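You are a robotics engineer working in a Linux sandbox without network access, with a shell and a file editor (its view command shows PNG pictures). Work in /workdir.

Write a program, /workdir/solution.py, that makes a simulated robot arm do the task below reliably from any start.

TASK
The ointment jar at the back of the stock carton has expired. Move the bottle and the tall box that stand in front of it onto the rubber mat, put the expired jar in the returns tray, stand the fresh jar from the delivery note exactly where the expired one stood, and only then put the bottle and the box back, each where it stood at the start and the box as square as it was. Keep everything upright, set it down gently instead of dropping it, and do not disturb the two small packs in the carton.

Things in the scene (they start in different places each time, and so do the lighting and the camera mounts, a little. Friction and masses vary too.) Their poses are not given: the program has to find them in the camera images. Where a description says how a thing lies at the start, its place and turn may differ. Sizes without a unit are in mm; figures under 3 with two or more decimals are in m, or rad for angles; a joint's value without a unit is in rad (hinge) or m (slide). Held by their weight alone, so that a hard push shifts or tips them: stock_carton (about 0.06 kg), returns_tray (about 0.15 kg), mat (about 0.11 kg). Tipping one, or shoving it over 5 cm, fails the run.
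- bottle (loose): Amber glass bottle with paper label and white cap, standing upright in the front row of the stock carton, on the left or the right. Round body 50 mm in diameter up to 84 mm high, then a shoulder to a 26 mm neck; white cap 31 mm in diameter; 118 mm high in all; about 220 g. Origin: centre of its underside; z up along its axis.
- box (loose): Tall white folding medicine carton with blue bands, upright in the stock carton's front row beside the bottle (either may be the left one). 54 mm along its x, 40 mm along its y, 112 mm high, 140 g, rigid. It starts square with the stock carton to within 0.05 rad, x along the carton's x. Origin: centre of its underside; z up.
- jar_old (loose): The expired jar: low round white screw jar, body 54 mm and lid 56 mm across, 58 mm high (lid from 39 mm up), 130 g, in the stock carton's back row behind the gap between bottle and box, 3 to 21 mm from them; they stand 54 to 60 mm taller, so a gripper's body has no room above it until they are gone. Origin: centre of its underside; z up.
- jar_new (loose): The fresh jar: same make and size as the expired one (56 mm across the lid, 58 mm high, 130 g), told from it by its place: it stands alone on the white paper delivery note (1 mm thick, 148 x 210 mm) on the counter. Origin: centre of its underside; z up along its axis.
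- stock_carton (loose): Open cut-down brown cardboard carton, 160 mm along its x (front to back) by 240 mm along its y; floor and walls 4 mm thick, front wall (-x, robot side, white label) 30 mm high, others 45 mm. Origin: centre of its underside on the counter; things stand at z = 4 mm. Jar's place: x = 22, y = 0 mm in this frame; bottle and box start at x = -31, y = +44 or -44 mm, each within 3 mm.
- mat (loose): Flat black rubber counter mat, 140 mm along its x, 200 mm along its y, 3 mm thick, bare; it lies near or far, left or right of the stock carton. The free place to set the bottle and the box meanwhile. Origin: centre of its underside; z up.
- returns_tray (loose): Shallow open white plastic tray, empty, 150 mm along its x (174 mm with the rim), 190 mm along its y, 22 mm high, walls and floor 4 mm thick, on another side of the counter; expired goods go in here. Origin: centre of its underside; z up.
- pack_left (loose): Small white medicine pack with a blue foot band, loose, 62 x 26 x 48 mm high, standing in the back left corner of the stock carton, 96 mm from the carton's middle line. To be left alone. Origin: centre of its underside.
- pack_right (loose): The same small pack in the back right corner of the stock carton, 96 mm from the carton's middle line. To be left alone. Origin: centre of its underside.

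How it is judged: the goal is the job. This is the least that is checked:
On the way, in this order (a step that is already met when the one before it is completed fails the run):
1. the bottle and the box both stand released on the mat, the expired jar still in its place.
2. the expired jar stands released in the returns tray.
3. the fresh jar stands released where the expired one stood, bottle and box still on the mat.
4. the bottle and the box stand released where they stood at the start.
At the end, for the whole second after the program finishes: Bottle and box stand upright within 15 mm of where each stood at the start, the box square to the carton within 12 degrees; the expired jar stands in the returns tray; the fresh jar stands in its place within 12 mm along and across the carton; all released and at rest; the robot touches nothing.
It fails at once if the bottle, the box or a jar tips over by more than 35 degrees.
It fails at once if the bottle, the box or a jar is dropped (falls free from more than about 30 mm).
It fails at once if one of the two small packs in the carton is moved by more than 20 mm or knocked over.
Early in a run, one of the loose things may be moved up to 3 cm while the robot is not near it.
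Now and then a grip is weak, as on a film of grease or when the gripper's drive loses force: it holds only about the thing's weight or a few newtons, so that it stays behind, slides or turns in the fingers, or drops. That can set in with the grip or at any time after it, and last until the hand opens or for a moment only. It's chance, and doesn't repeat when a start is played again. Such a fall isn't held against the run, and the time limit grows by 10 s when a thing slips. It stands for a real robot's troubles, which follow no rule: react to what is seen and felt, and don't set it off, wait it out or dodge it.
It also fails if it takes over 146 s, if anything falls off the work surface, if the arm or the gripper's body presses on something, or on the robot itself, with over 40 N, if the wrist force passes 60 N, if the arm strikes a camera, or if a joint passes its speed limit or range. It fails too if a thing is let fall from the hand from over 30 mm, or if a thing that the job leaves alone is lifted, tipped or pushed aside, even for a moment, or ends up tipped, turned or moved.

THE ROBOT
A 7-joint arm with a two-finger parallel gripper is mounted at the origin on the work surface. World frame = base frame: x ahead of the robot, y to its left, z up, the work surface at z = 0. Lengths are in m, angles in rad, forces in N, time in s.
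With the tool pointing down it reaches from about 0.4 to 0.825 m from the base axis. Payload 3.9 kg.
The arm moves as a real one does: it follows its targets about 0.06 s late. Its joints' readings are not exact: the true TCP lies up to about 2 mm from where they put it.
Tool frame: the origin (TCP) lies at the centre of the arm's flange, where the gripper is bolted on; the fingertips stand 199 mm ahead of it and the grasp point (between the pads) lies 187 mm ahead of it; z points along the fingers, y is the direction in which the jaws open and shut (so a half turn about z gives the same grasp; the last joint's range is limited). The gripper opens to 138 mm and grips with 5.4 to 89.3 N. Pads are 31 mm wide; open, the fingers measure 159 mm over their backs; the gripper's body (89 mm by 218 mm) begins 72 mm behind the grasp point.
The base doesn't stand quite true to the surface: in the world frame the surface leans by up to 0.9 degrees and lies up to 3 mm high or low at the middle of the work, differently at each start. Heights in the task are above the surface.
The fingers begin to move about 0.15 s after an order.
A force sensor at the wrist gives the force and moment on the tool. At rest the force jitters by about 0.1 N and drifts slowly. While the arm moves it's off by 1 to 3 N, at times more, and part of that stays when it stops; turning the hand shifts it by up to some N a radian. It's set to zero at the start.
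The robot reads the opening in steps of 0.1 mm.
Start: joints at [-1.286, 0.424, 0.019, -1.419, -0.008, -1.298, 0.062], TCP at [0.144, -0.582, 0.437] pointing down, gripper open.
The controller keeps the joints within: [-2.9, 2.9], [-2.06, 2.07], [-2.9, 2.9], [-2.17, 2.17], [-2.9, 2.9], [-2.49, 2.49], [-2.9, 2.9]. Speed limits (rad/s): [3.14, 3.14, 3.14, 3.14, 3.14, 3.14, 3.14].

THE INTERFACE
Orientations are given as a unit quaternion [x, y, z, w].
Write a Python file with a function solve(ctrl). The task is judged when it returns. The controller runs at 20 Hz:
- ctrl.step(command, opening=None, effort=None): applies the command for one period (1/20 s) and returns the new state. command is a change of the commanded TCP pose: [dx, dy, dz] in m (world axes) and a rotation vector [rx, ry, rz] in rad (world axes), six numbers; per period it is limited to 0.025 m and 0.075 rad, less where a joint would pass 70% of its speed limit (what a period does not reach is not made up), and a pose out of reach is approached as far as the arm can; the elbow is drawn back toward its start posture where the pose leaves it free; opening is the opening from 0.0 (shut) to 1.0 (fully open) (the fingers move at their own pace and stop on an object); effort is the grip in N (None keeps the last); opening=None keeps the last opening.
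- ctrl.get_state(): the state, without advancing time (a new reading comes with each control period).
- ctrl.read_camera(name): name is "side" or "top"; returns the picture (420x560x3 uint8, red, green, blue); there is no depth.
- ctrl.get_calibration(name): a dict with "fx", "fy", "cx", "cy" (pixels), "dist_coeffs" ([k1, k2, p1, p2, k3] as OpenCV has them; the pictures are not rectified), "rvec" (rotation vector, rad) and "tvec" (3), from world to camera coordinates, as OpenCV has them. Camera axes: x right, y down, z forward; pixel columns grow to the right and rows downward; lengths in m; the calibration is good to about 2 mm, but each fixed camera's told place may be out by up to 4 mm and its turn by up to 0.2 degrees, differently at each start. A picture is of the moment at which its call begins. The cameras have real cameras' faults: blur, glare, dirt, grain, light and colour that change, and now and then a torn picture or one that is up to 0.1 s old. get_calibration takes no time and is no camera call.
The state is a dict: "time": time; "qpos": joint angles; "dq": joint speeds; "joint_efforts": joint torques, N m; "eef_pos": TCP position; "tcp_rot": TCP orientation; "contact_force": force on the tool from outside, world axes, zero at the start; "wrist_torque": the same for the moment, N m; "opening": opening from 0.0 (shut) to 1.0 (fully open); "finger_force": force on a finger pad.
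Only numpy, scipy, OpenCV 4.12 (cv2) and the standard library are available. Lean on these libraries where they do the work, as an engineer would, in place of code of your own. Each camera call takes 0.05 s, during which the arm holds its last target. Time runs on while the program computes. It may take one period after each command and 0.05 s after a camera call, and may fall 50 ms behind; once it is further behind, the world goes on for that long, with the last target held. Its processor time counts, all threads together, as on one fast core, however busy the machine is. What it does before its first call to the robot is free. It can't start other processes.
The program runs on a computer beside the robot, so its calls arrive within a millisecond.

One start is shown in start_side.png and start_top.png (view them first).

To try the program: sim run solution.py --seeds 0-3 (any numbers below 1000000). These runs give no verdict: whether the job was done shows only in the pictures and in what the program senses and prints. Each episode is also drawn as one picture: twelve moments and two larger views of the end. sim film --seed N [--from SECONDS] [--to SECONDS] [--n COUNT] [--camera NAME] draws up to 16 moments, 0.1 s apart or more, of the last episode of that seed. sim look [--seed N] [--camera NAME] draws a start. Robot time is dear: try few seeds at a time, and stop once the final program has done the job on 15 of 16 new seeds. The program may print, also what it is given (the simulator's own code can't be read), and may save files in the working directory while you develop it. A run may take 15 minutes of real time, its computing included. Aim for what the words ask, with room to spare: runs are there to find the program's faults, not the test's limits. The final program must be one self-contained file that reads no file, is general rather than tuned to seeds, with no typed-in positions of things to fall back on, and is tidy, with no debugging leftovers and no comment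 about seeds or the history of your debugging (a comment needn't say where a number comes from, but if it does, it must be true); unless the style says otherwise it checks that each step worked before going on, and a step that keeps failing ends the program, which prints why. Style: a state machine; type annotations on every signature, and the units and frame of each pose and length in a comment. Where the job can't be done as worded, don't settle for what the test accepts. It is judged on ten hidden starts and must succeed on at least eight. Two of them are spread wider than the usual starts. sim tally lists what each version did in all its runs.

View /workdir/start_side.png

View /workdir/start_top.png

```bash
cd /workdir; ls -la; sim --help; sim run --help; sim look --help; sim film --help; python3 -V; nproc
```

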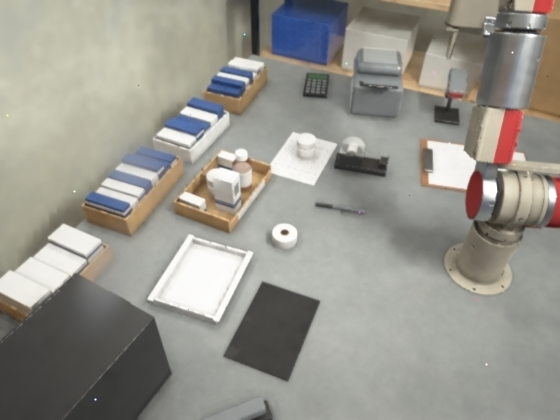

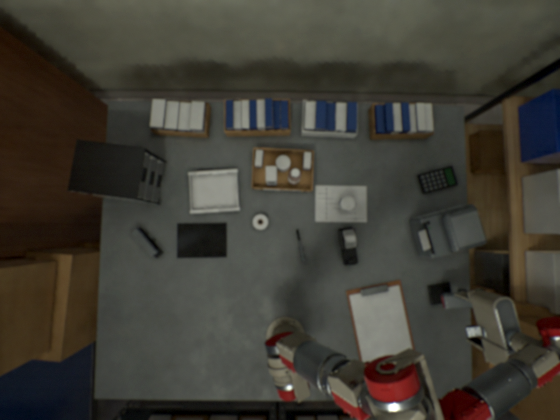

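```text
total 508
drwxr-xr-x  3 agent agent   4096 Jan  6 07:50 .
drwxr-xr-x 23 root  root    4096 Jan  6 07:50 ..
drwxr-xr-x  2 agent agent   4096 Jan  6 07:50 pics
-rw-r--r--  1 agent agent 242852 Jan  1  1970 start_side.png
-rw-r--r--  1 agent agent 258142 Jan  1  1970 start_top.png
usage: sim [-h] {run,look,film,tally} ...

positional arguments:
  {run,look,film,tally}

options:
  -h, --help            show this help message and exit
usage: sim run [-h] [--seeds SEEDS] [--film] program

positional arguments:
  program

options:
  -h, --help     show this help message and exit
  --seeds SEEDS
  --film
usage: sim look [-h] [--seed SEED] [--camera CAMERA]

options:
  -h, --help       show this help message and exit
  --seed SEED
  --camera CAMERA
usage: sim film [-h] [--seed SEED] [--from START] [--to STOP] [--n N]
                [--camera CAMERA]

options:
  -h, --help       show this help message and exit
  --seed SEED
  --from START
  --to STOP
  --n N
  --camera CAMERA
Python 3.13.15
4
```

```bash
cd /workdir; mkdir -p data; cat > grab.py <<'E'
import numpy as np, cv2, pickle, time, os
def solve(ctrl):
    d={}
    for n in ("side","top"):
        d[n+"_cal"]=ctrl.get_calibration(n)
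    d["state"]=ctrl.get_state()
    for n in ("side","top"):
        d[n]=[]
    for i in range(5):
        for n in ("side","top"):
            d[n].append(ctrl.read_camera(n))
    print(d["side_cal"],d["top_cal"],d["state"],ctrl.get_state()["time"])
    k=len(os.listdir("/workdir/data"))
    pickle.dump(d,open(f"/workdir/data/g{k}_{time.time():.3f}.pkl","wb"))
E
time sim run grab.py --seeds 0-1; ls data pics; sim look --seed 2; sim tally
```

```text
seed 0: ran (1.8 s)
  peaks (forces smoothed over 0.04 s; joint_speed as a share of its limit): {'wrist_N': 0.04, 'joint_speed': 0.0}
  printed:
    {'fx': 470.39125, 'fy': 470.39125, 'cx': 279.5, 'cy': 209.5, 'dist_coeffs': array([0., 0., 0., 0., 0.]), 'rvec': array([ 0.61109139, -2.6789778 ,  1.14698335]), 'tvec': array([0.47242892, 0.17025778, 1.07332298])} {'fx': 293.0, 'fy': 293.0, 'cx': 283.25, 'cy': 209.5, 'dist_coeffs': array([-0.0212,  0.    ,  0.    ,  0.    ,  0.    ]), 'rvec': array([ 2.16458748, -2.17806778,  0.09402947]), 'tvec': array([0.02434438, 0.51292204, 1.13303689])} {'time': 0.0, 'qpos': array([-1.28219351,  0.42434327,  0.02615546, -1.41977677, -0.00319052,
           -1.2990528 ,  0.05934859]), 'dq': array([-0.0022415 , -0.00166826, -0.00128636,  0.0011967 ,  0.00122135,
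            0.00285844,  0.00076841]), 'joint_efforts': array([-8.15754690e-01, -4.20088671e+01, -9.83783065e-01,  1.94856031e+01,
           -9.62446015e-01, -3.31944662e-02,  5.75266794e-03]), 'eef_pos': array([ 0.15038777, -0.58093192,  0.43664926]), 'tcp_rot': array([ 0.7909542 , -0.61186283,  0.00157345, -0.00358481]), 'contact_force': array([0., 0., 0.]), 'wrist_torque': array([-0.00264676, -0.00171202, -0.00398115]), 'finger_force': 0.0, 'opening': 1.0002762029364733} 0.5
seed 1: ran (1.92 s, 0.12 s of it while the program computed)
  peaks (forces smoothed over 0.04 s; joint_speed as a share of its limit): {'wrist_N': 2.72, 'joint_speed': 0.02}
  printed:
    {'fx': 470.39125, 'fy': 470.39125, 'cx': 279.5, 'cy': 209.5, 'dist_coeffs': array([0., 0., 0., 0., 0.]), 'rvec': array([ 0.56032131, -2.69290925,  1.14047765]), 'tvec': array([0.48191274, 0.14445947, 1.0978839 ])} {'fx': 293.0, 'fy': 293.0, 'cx': 283.25, 'cy': 209.5, 'dist_coeffs': array([-0.0212,  0.    ,  0.    ,  0.    ,  0.    ]), 'rvec': array([ 2.15370222, -2.19764802,  0.09819783]), 'tvec': array([0.04399817, 0.51061366, 1.15579095])} {'time': 0.0, 'qpos': array([-1.29084625,  0.43339477,  0.02593459, -1.42749867, -0.00565646,
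           -1.29459915,  0.06496343]), 'dq': array([-0.00298906, -0.03384764, -0.00356314,  0.02881334, -0.00619799,
            0.02712666, -0.00453383]), 'joint_efforts': array([ 4.29220158e-01, -2.81803589e+01, -7.02679040e-01,  1.20519727e+01,
           -7.32001932e-01, -2.21781516e-01,  1.76906466e-02]), 'eef_pos': array([ 0.14506141, -0.58279056,  0.42831339]), 'tcp_rot': array([ 0.78670484, -0.61728494, -0.00413114, -0.00614302]), 'contact_force': array([0., 0., 0.]), 'wrist_torque': array([ 0.00392863, -0.00898854,  0.00265935]), 'finger_force': 0.0, 'opening': 1.0002762029364733} 0.5667
2 run
data:
g0_1799221983.871.pkl
g1_1799221984.329.pkl

pics:
picture: /workdir/pics/look_1.png
version 1, grab.py: 2 runs, on seeds 0-1; peak wrist force 3 N, highest fall 0 mm, largest shift of a thing to be left alone 0 mm
The program as it stands hasn't run.

real	0m46.816s
user	0m0.048s
sys	0m0.013s
```

```bash
cd /workdir; for s in 3 4 5 6 7 8 9 10; do for c in top side; do sim look --seed $s --camera $c; done; done; ls -la pics; python3 -c "
import cv2,glob
for f in sorted(glob.glob('pics/*')): print(f,cv2.imread(f).shape)"; pip list 2>/dev/null
```

View /workdir/pics/look_1.png

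```text
picture: /workdir/pics/look_2.png
picture: /workdir/pics/look_3.png
picture: /workdir/pics/look_4.png
picture: /workdir/pics/look_5.png
picture: /workdir/pics/look_6.png
picture: /workdir/pics/look_7.png
picture: /workdir/pics/look_8.png
picture: /workdir/pics/look_9.png
picture: /workdir/pics/look_10.png
picture: /workdir/pics/look_11.png
picture: /workdir/pics/look_12.png
picture: /workdir/pics/look_13.png
picture: /workdir/pics/look_14.png
picture: /workdir/pics/look_15.png
picture: /workdir/pics/look_16.png
picture: /workdir/pics/look_17.png
total 4392
drwxr-xr-x 2 agent agent   4096 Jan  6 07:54 .
drwxr-xr-x 4 agent agent   4096 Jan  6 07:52 ..
-rw-r--r-- 1 agent agent 244268 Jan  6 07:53 look_1.png
-rw-r--r-- 1 agent agent 258502 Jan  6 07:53 look_10.png
-rw-r--r-- 1 agent agent 254690 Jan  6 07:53 look_11.png
-rw-r--r-- 1 agent agent 261525 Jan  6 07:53 look_12.png
-rw-r--r-- 1 agent agent 255433 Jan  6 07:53 look_13.png
-rw-r--r-- 1 agent agent 321200 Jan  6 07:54 look_14.png
-rw-r--r-- 1 agent agent 238836 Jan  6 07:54 look_15.png
-rw-r--r-- 1 agent agent 271454 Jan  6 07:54 look_16.png
-rw-r--r-- 1 agent agent 209484 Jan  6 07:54 look_17.png
-rw-r--r-- 1 agent agent 269712 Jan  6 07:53 look_2.png
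-rw-r--r-- 1 agent agent 224081 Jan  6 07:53 look_3.png
-rw-r--r-- 1 agent agent 256943 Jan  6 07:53 look_4.png
-rw-r--r-- 1 agent agent 265359 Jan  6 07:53 look_5.png
-rw-r--r-- 1 agent agent 256172 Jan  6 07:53 look_6.png
-rw-r--r-- 1 agent agent 274856 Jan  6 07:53 look_7.png
-rw-r--r-- 1 agent agent 317052 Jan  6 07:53 look_8.png
-rw-r--r-- 1 agent agent 273243 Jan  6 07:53 look_9.png
pics/look_1.png (420, 560, 3)
pics/look_10.png (420, 560, 3)
pics/look_11.png (420, 560, 3)
pics/look_12.png (420, 560, 3)
pics/look_13.png (420, 560, 3)
pics/look_14.png (420, 560, 3)
pics/look_15.png (420, 560, 3)
pics/look_16.png (420, 560, 3)
pics/look_17.png (420, 560, 3)
pics/look_2.png (420, 560, 3)
pics/look_3.png (420, 560, 3)
pics/look_4.png (420, 560, 3)
pics/look_5.png (420, 560, 3)
pics/look_6.png (420, 560, 3)
pics/look_7.png (420, 560, 3)
pics/look_8.png (420, 560, 3)
pics/look_9.png (420, 560, 3)
```

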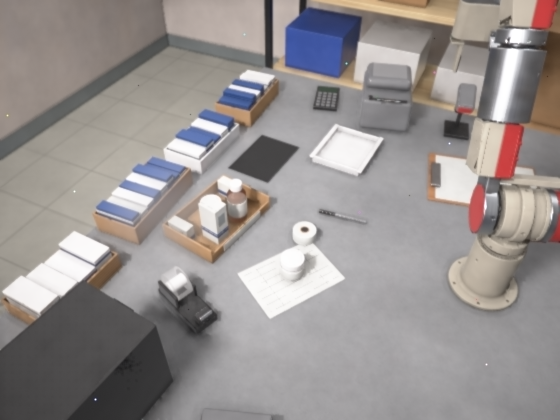

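```bash
cd /workdir; python3 -c "
import cv2,numpy as np
t=[cv2.imread(f'pics/look_{i}.png') for i in range(2,18,2)]
s=[cv2.imread(f'pics/look_{i}.png') for i in range(3,18,2)]
for n,l in(('t',t),('s',s)):
    cv2.imwrite(f'm_{n}.png',np.vstack([np.hstack(l[0:3]),np.hstack(l[3:6]),np.hstack(l[6:8]+[l[0]*0])]))
"
```

View /workdir/m_t.png

View /workdir/m_s.png

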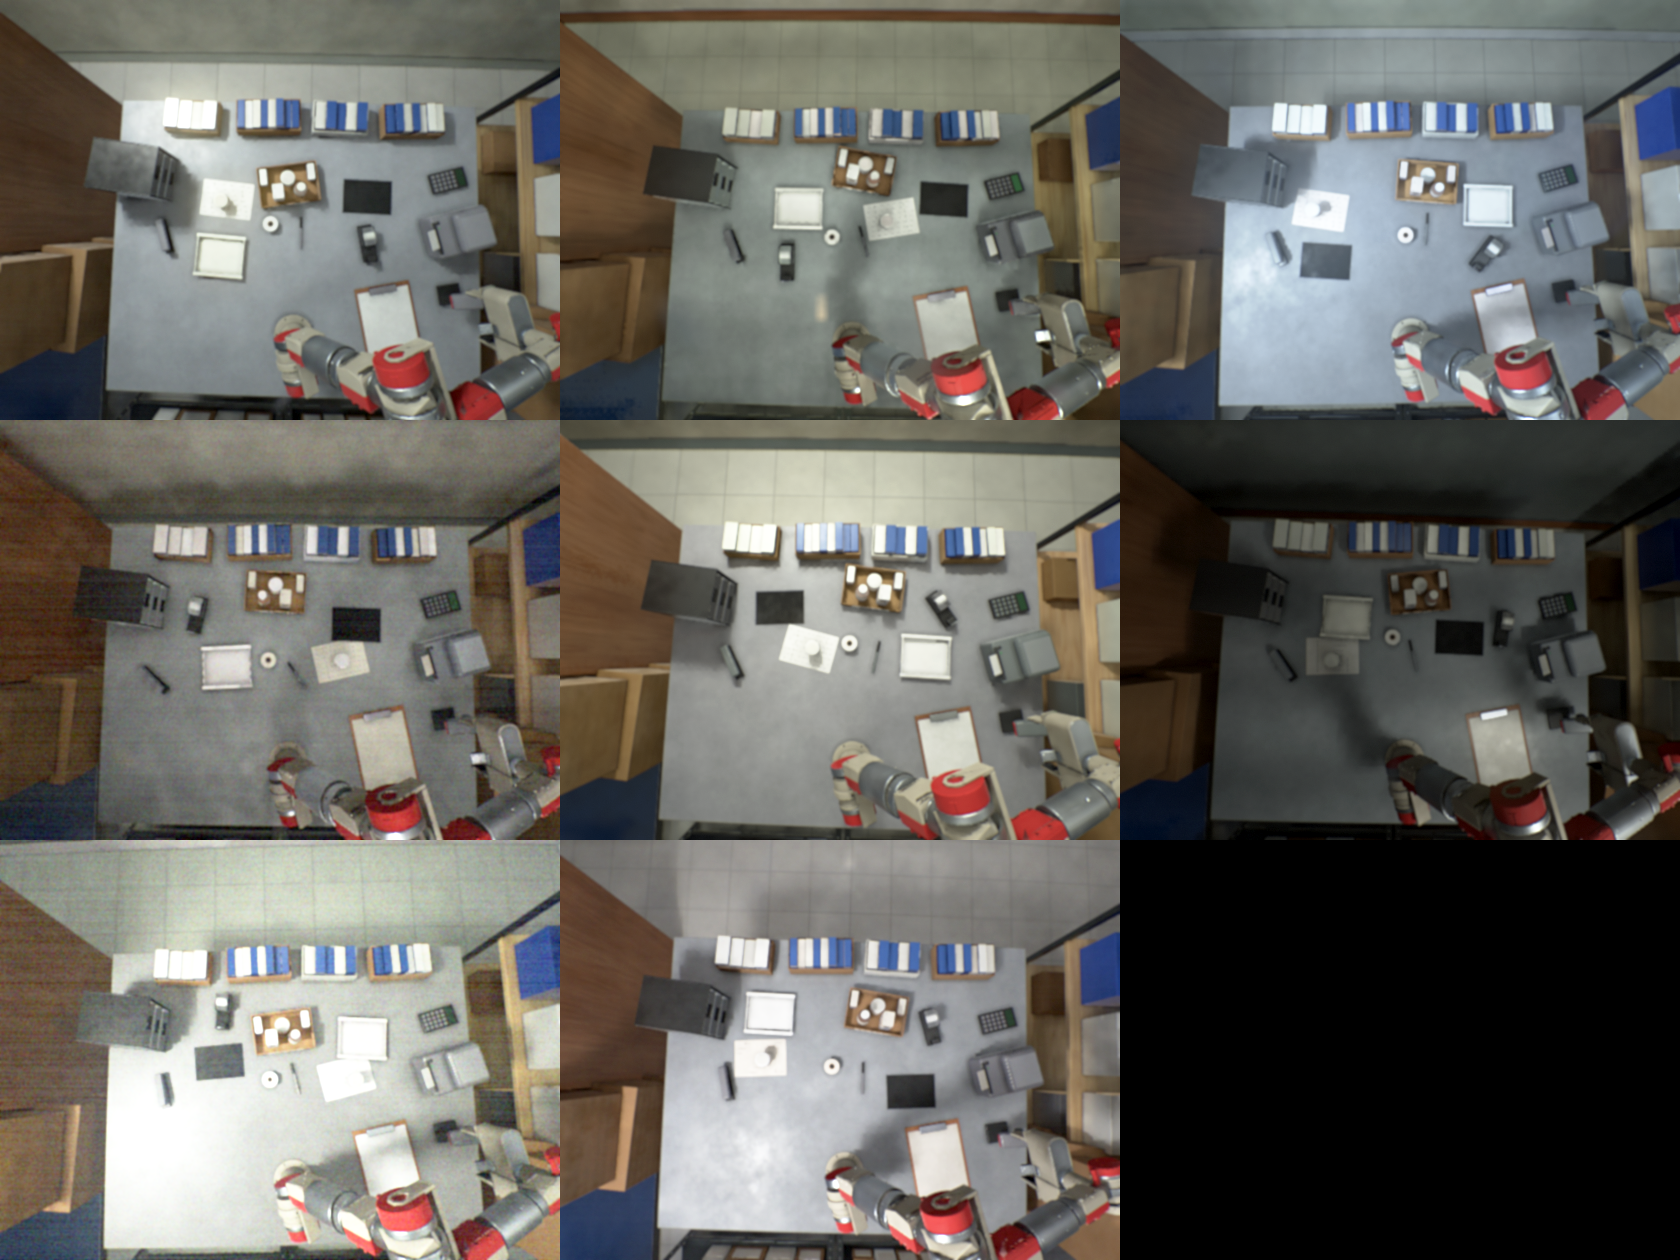

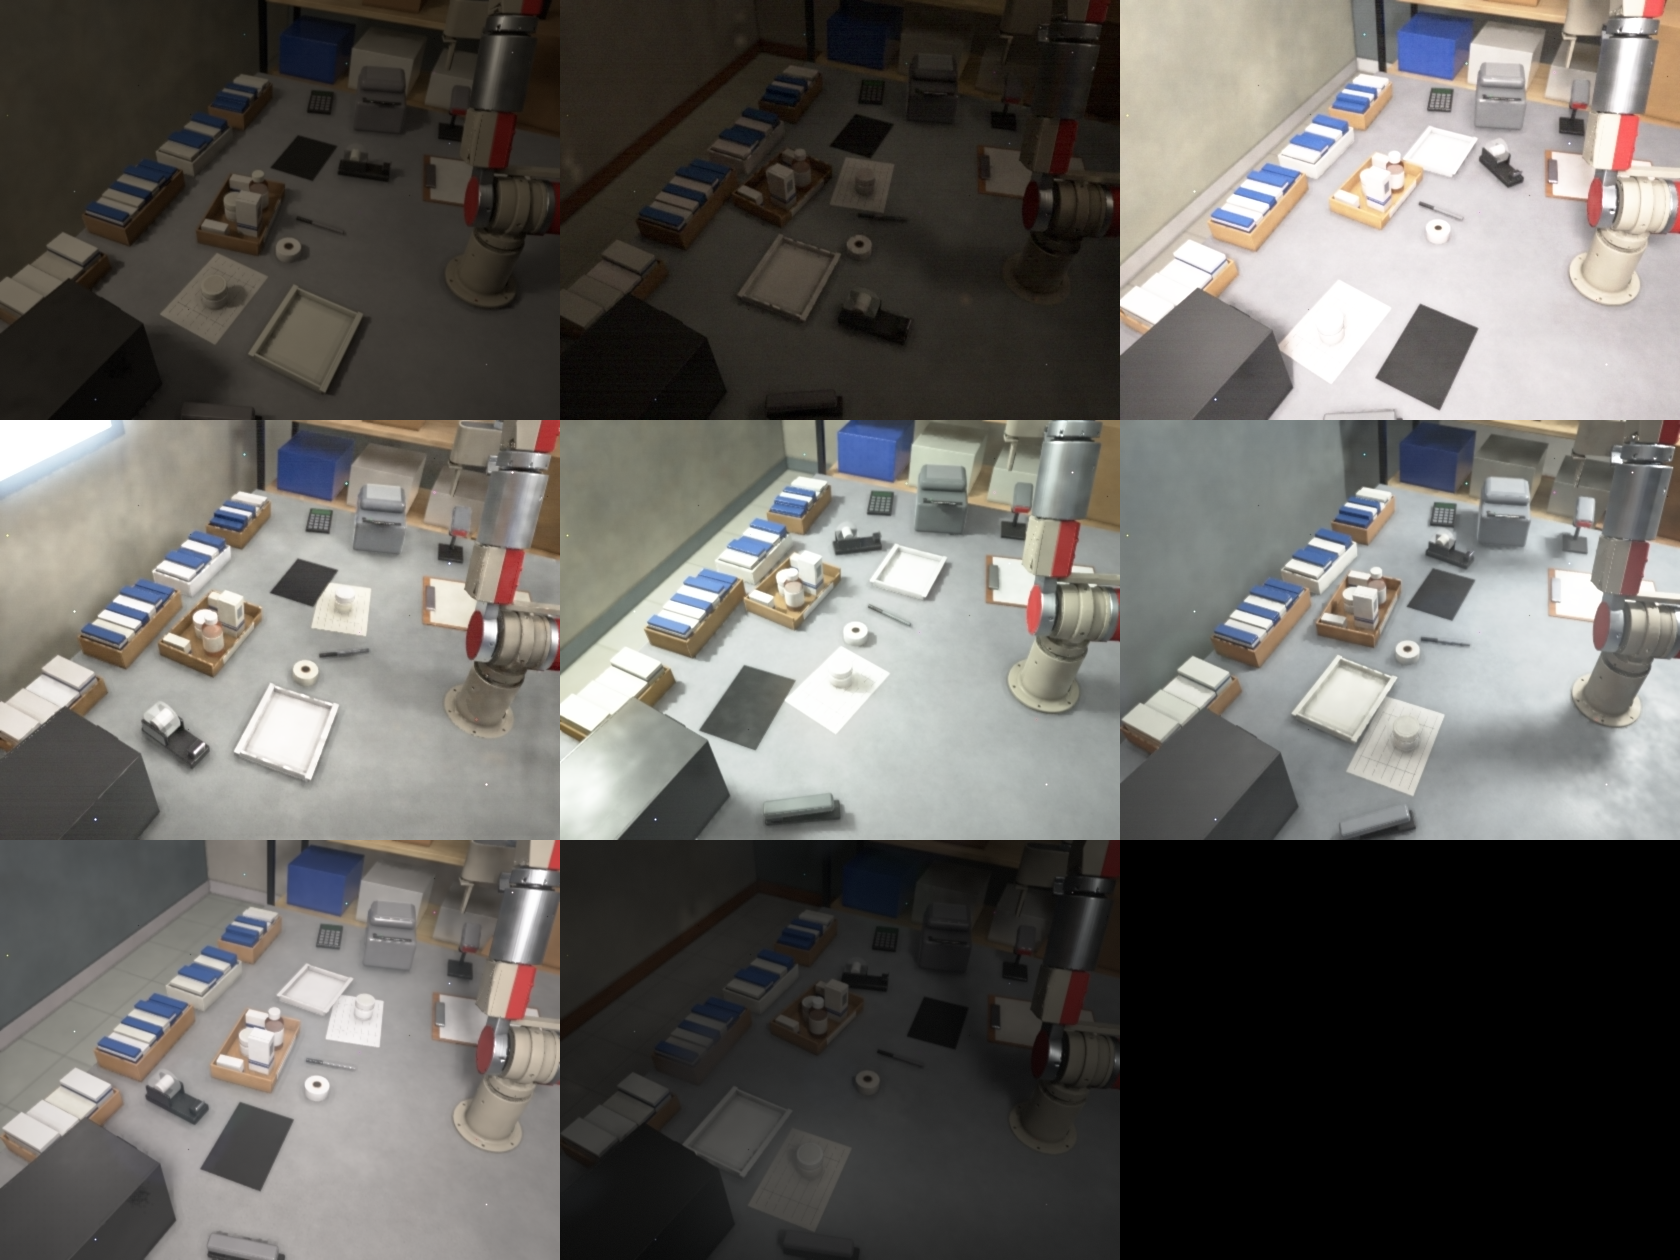

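```bash
cd /workdir; time sim run grab.py --seeds 2-13 | grep -E "^seed|peaks"; ls data
```

```text
seed 2: ran (1.87 s, 0.07 s of it while the program computed)
  peaks (forces smoothed over 0.04 s; joint_speed as a share of its limit): {'wrist_N': 2.77, 'joint_speed': 0.02}
seed 3: ran (1.95 s, 0.15 s of it while the program computed)
  peaks (forces smoothed over 0.04 s; joint_speed as a share of its limit): {'wrist_N': 0.55, 'joint_speed': 0.01}
seed 4: ran (1.8 s)
  peaks (forces smoothed over 0.04 s; joint_speed as a share of its limit): {'wrist_N': 0.65, 'joint_speed': 0.01}
seed 5: ran (1.88 s, 0.08 s of it while the program computed)
  peaks (forces smoothed over 0.04 s; joint_speed as a share of its limit): {'wrist_N': 2.67, 'joint_speed': 0.02}
seed 6: ran (1.94 s, 0.14 s of it while the program computed)
  peaks (forces smoothed over 0.04 s; joint_speed as a share of its limit): {'wrist_N': 0.61, 'joint_speed': 0.01}
seed 7: ran (1.8 s)
  peaks (forces smoothed over 0.04 s; joint_speed as a share of its limit): {'wrist_N': 2.79, 'joint_speed': 0.01}
seed 8: ran (1.9 s, 0.1 s of it while the program computed)
  peaks (forces smoothed over 0.04 s; joint_speed as a share of its limit): {'wrist_N': 0.25, 'joint_speed': 0.0}
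seed 9: ran (1.86 s, 0.06 s of it while the program computed)
  peaks (forces smoothed over 0.04 s; joint_speed as a share of its limit): {'wrist_N': 0.31, 'joint_speed': 0.0}
seed 10: ran (1.8 s)
  peaks (forces smoothed over 0.04 s; joint_speed as a share of its limit): {'wrist_N': 3.04, 'joint_speed': 0.01}
seed 11: ran (1.87 s, 0.07 s of it while the program computed)
  peaks (forces smoothed over 0.04 s; joint_speed as a share of its limit): {'wrist_N': 0.2, 'joint_speed': 0.0}
seed 12: ran (1.8 s)
  peaks (forces smoothed over 0.04 s; joint_speed as a share of its limit): {'wrist_N': 0.46, 'joint_speed': 0.0}
seed 13: ran (1.8 s)
  peaks (forces smoothed over 0.04 s; joint_speed as a share of its limit): {'wrist_N': 2.48, 'joint_speed': 0.02}
g0_1799221983.871.pkl
g10_1799222132.387.pkl
g11_1799222141.375.pkl
g12_1799222141.495.pkl
g13_1799222141.776.pkl
g1_1799221984.329.pkl
g2_1799222106.548.pkl
g3_1799222106.661.pkl
g4_1799222107.026.pkl
g5_1799222107.903.pkl
g6_1799222117.429.pkl
g7_1799222123.584.pkl
g8_1799222123.604.pkl
g9_1799222124.414.pkl

real	1m4.614s
user	0m0.064s
sys	0m0.011s
```

```bash
cd /workdir; cat > dev.py <<'E'
import numpy as np, cv2, pickle, glob
def load():
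    fs=sorted(glob.glob('/workdir/data/g*.pkl'),key=lambda f:float(f.split('_')[-1][:-4]))
    return [pickle.load(open(f,'rb')) for f in fs]
def proj(c,P):
    K=np.array([[c['fx'],0,c['cx']],[0,c['fy'],c['cy']],[0,0,1]])
    return cv2.projectPoints(np.asarray(P,float).reshape(-1,3),c['rvec'],c['tvec'],K,c['dist_coeffs'])[0].reshape(-1,2)
def ortho(img,c,z=0,res=0.002,xr=(0.25,0.95),yr=(-0.55,0.55)):
    xs=np.arange(xr[1],xr[0],-res); ys=np.arange(yr[1],yr[0],-res)
    X,Y=np.meshgrid(xs,ys,indexing='ij')
    uv=proj(c,np.stack([X,Y,X*0+z],-1)).reshape(*X.shape,2).astype(np.float32)
    return cv2.remap(img,uv[...,0],uv[...,1],cv2.INTER_CUBIC)
def norm(im):
    im=im.astype(np.float32); return np.clip(im/np.percentile(im,99.5)*250,0,255).astype(np.uint8)
def save(n,im): cv2.imwrite(n,im[...,::-1])
def grid(l,k):
    l=list(l)
    while len(l)%k: l.append(l[0]*0)
    return np.vstack([np.hstack(l[i:i+k]) for i in range(0,len(l),k)])
E
python3 -c "
from dev import *
D=load()
for d in D:
    for n in('top','side'):
        c=d[n+'_cal'];R=cv2.Rodrigues(c['rvec'])[0];print(n,(-R.T@c['tvec']).round(3),[round(float(i.mean()),1) for i in d[n]],end=' ')
    print()
for n in('top','side'):
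  save(f'm_{n}.png',grid([norm(ortho(np.median(d[n],0).astype(np.float32),d[n+'_cal'])) for d in D],3))
"
```

View /workdir/m_top.png

View /workdir/m_side.png

```text
top [0.406 0.015 1.176] [124.5, 121.6, 129.0, 121.6, 121.6] side [0.152 0.8   0.861] [146.2, 139.1, 143.0, 146.0, 146.3] 
top [0.406 0.035 1.197] [96.9, 96.9, 96.9, 98.8, 111.4] side [0.162 0.823 0.869] [74.1, 75.2, 77.0, 78.7, 76.0] 
top [0.396 0.03  1.196] [112.1, 112.1, 116.4, 112.1, 119.0] side [0.119 0.826 0.847] [45.2, 41.3, 45.0, 44.6, 45.0] 
top [0.398 0.04  1.198] [82.2, 77.6, 79.1, 91.5, 82.2] side [0.145 0.815 0.894] [147.5, 143.5, 141.7, 143.9, 143.2] 
top [0.402 0.025 1.204] [100.0, 99.6, 103.1, 103.2, 103.3] side [0.175 0.798 0.884] [31.8, 30.0, 31.9, 31.6, 31.6] 
top [0.4   0.032 1.186] [118.4, 121.3, 117.8, 127.0, 100.9] side [0.136 0.808 0.879] [187.2, 193.7, 193.9, 193.9, 193.6] 
top [0.38  0.012 1.18 ] [116.5, 120.1, 116.5, 116.5, 108.5] side [0.128 0.791 0.879] [160.8, 166.0, 167.9, 159.3, 164.7] 
top [0.428 0.046 1.19 ] [46.1, 46.0, 46.0, 53.7, 41.2] side [0.172 0.811 0.889] [143.4, 140.3, 142.6, 142.5, 140.9] 
top [0.441 0.017 1.191] [84.2, 93.6, 105.1, 98.9, 93.3] side [0.162 0.804 0.871] [147.4, 142.7, 144.5, 146.9, 144.7] 
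top [0.411 0.04  1.2  ] [184.9, 172.4, 169.9, 169.8, 169.7] side [0.174 0.828 0.873] [131.4, 131.5, 131.4, 131.6, 131.9] 
top [0.439 0.02  1.208] [116.0, 130.5, 129.3, 121.2, 137.2] side [0.178 0.819 0.899] [36.8, 36.6, 37.2, 36.8, 35.9] 
top [0.399 0.05  1.189] [128.8, 128.9, 128.8, 128.9, 128.8] side [0.127 0.831 0.874] [84.7, 84.7, 86.7, 89.1, 87.3] 
top [0.391 0.033 1.202] [196.1, 186.2, 183.5, 186.2, 182.5] side [0.153 0.81  0.883] [103.6, 107.4, 108.2, 103.2, 108.7] 
top [0.435 0.027 1.201] [77.1, 87.8, 87.7, 87.8, 87.8] side [0.146 0.81  0.887] [33.3, 31.8, 31.3, 33.3, 31.5]
```

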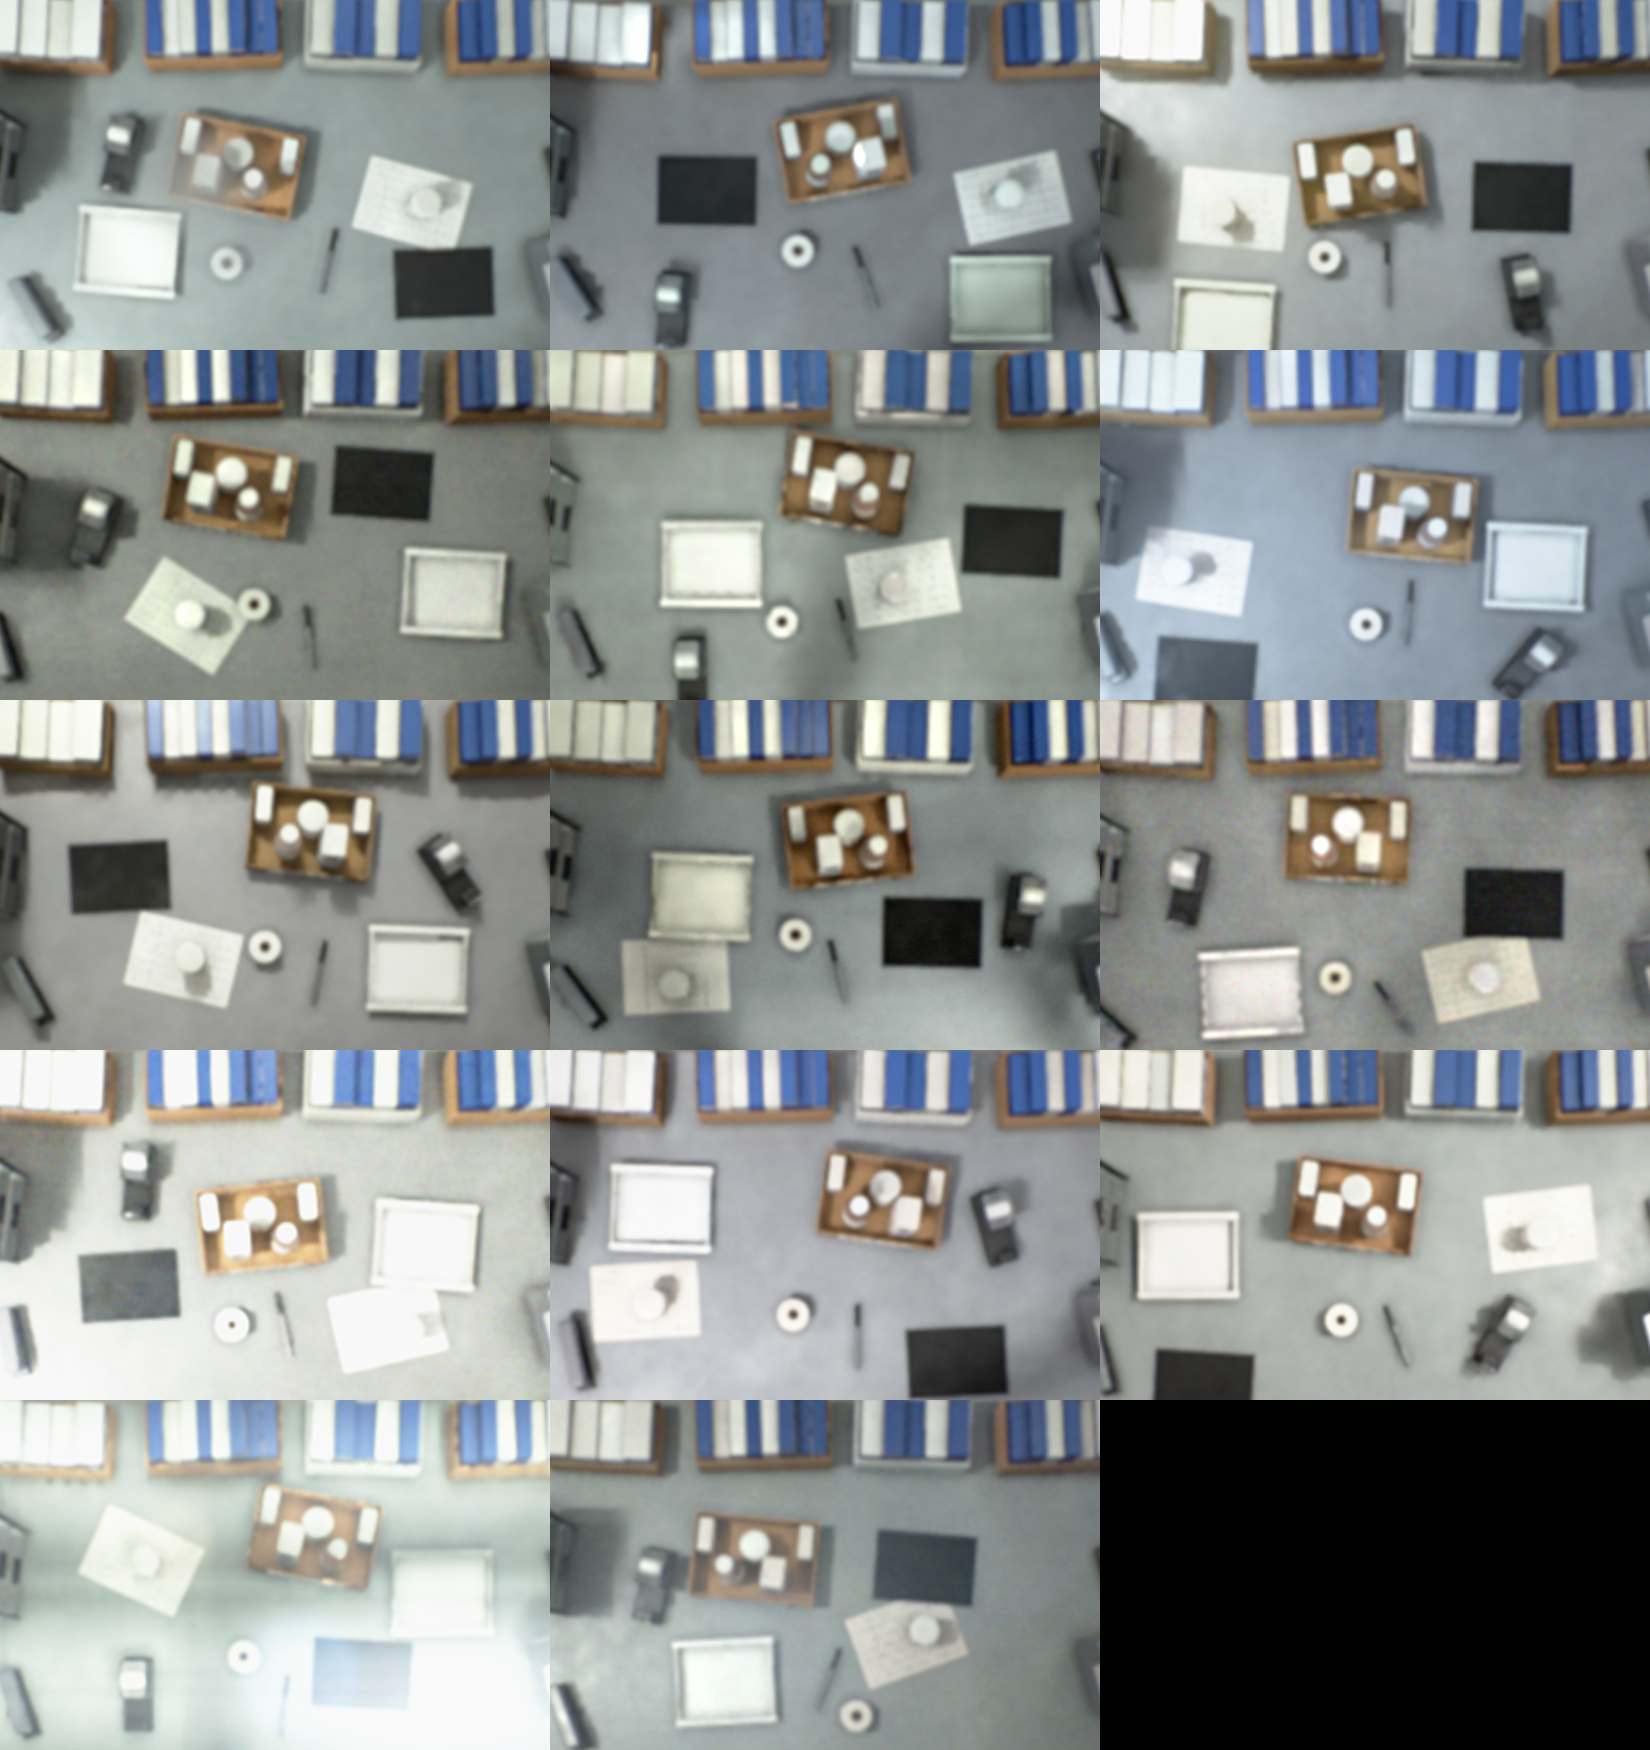

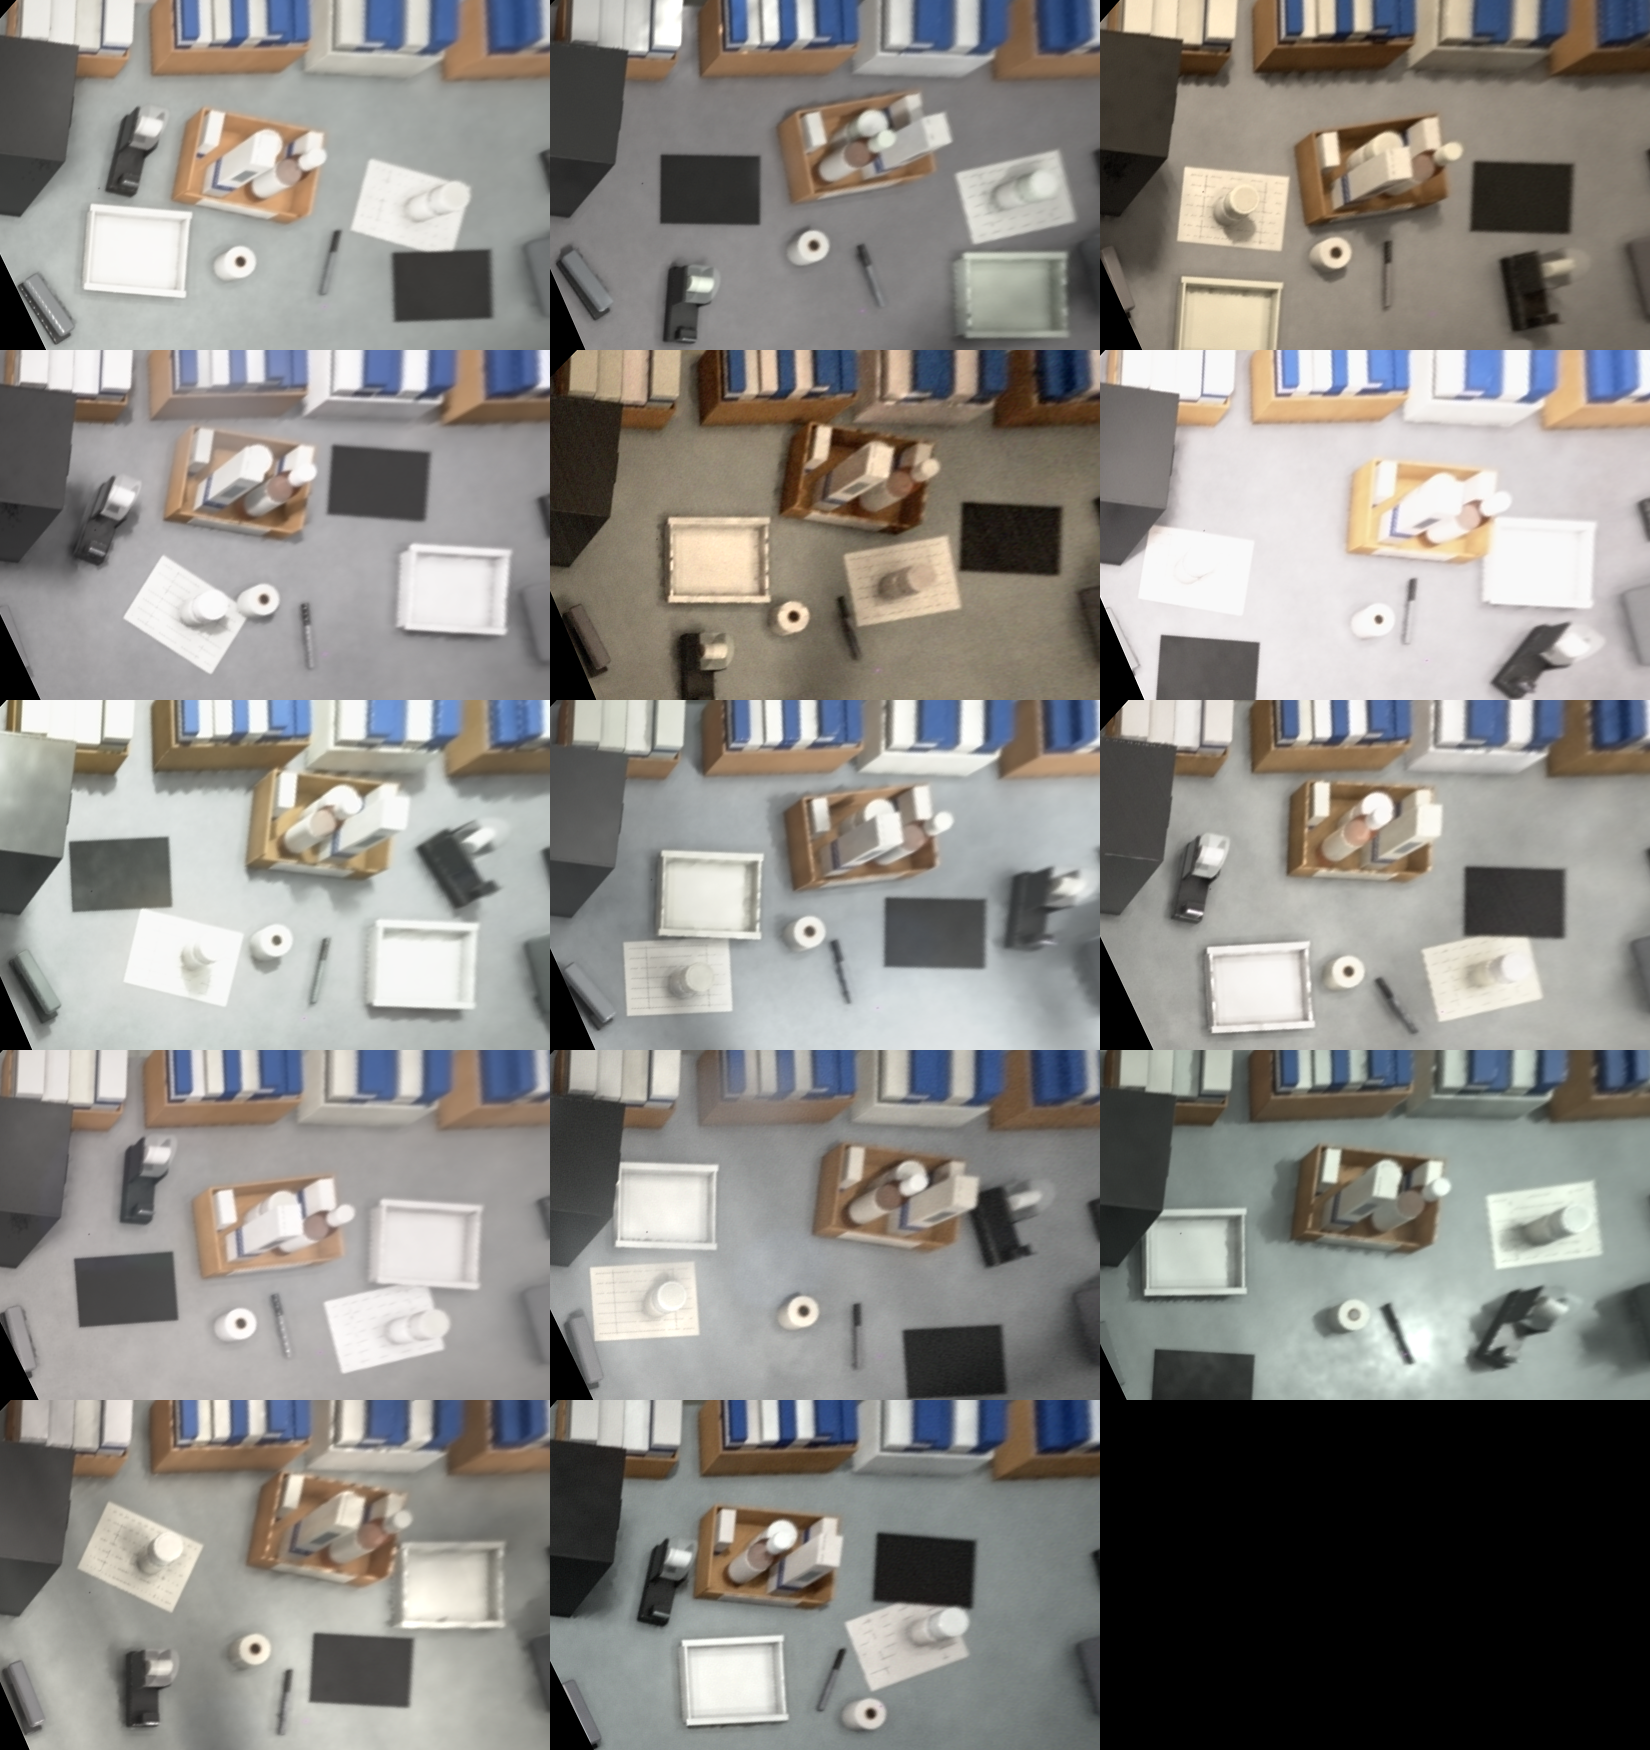

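```bash
cd /workdir; python3 -c "
from dev import *
D=load()
L=[]
for k in (0,1,2,8,9,12):
  d=D[k]
  for n,h in(('top',45),('side',60)):
    im=norm(np.median(d[n],0)); u,v=proj(d[n+'_cal'],[.66,-.02,.03])[0].astype(int)
    L.append(cv2.resize(im[v-h:v+h,u-h:u+h],(480,480),interpolation=cv2.INTER_CUBIC))
save('z.png',grid(L,4))
save('z2.png',cv2.resize(np.hstack([D[0]['side'][0][:300,380:],D[0]['top'][0][120:,380:]]),None,fx=3,fy=3,interpolation=cv2.INTER_CUBIC))
"
```

View /workdir/z.png

View /workdir/z2.png

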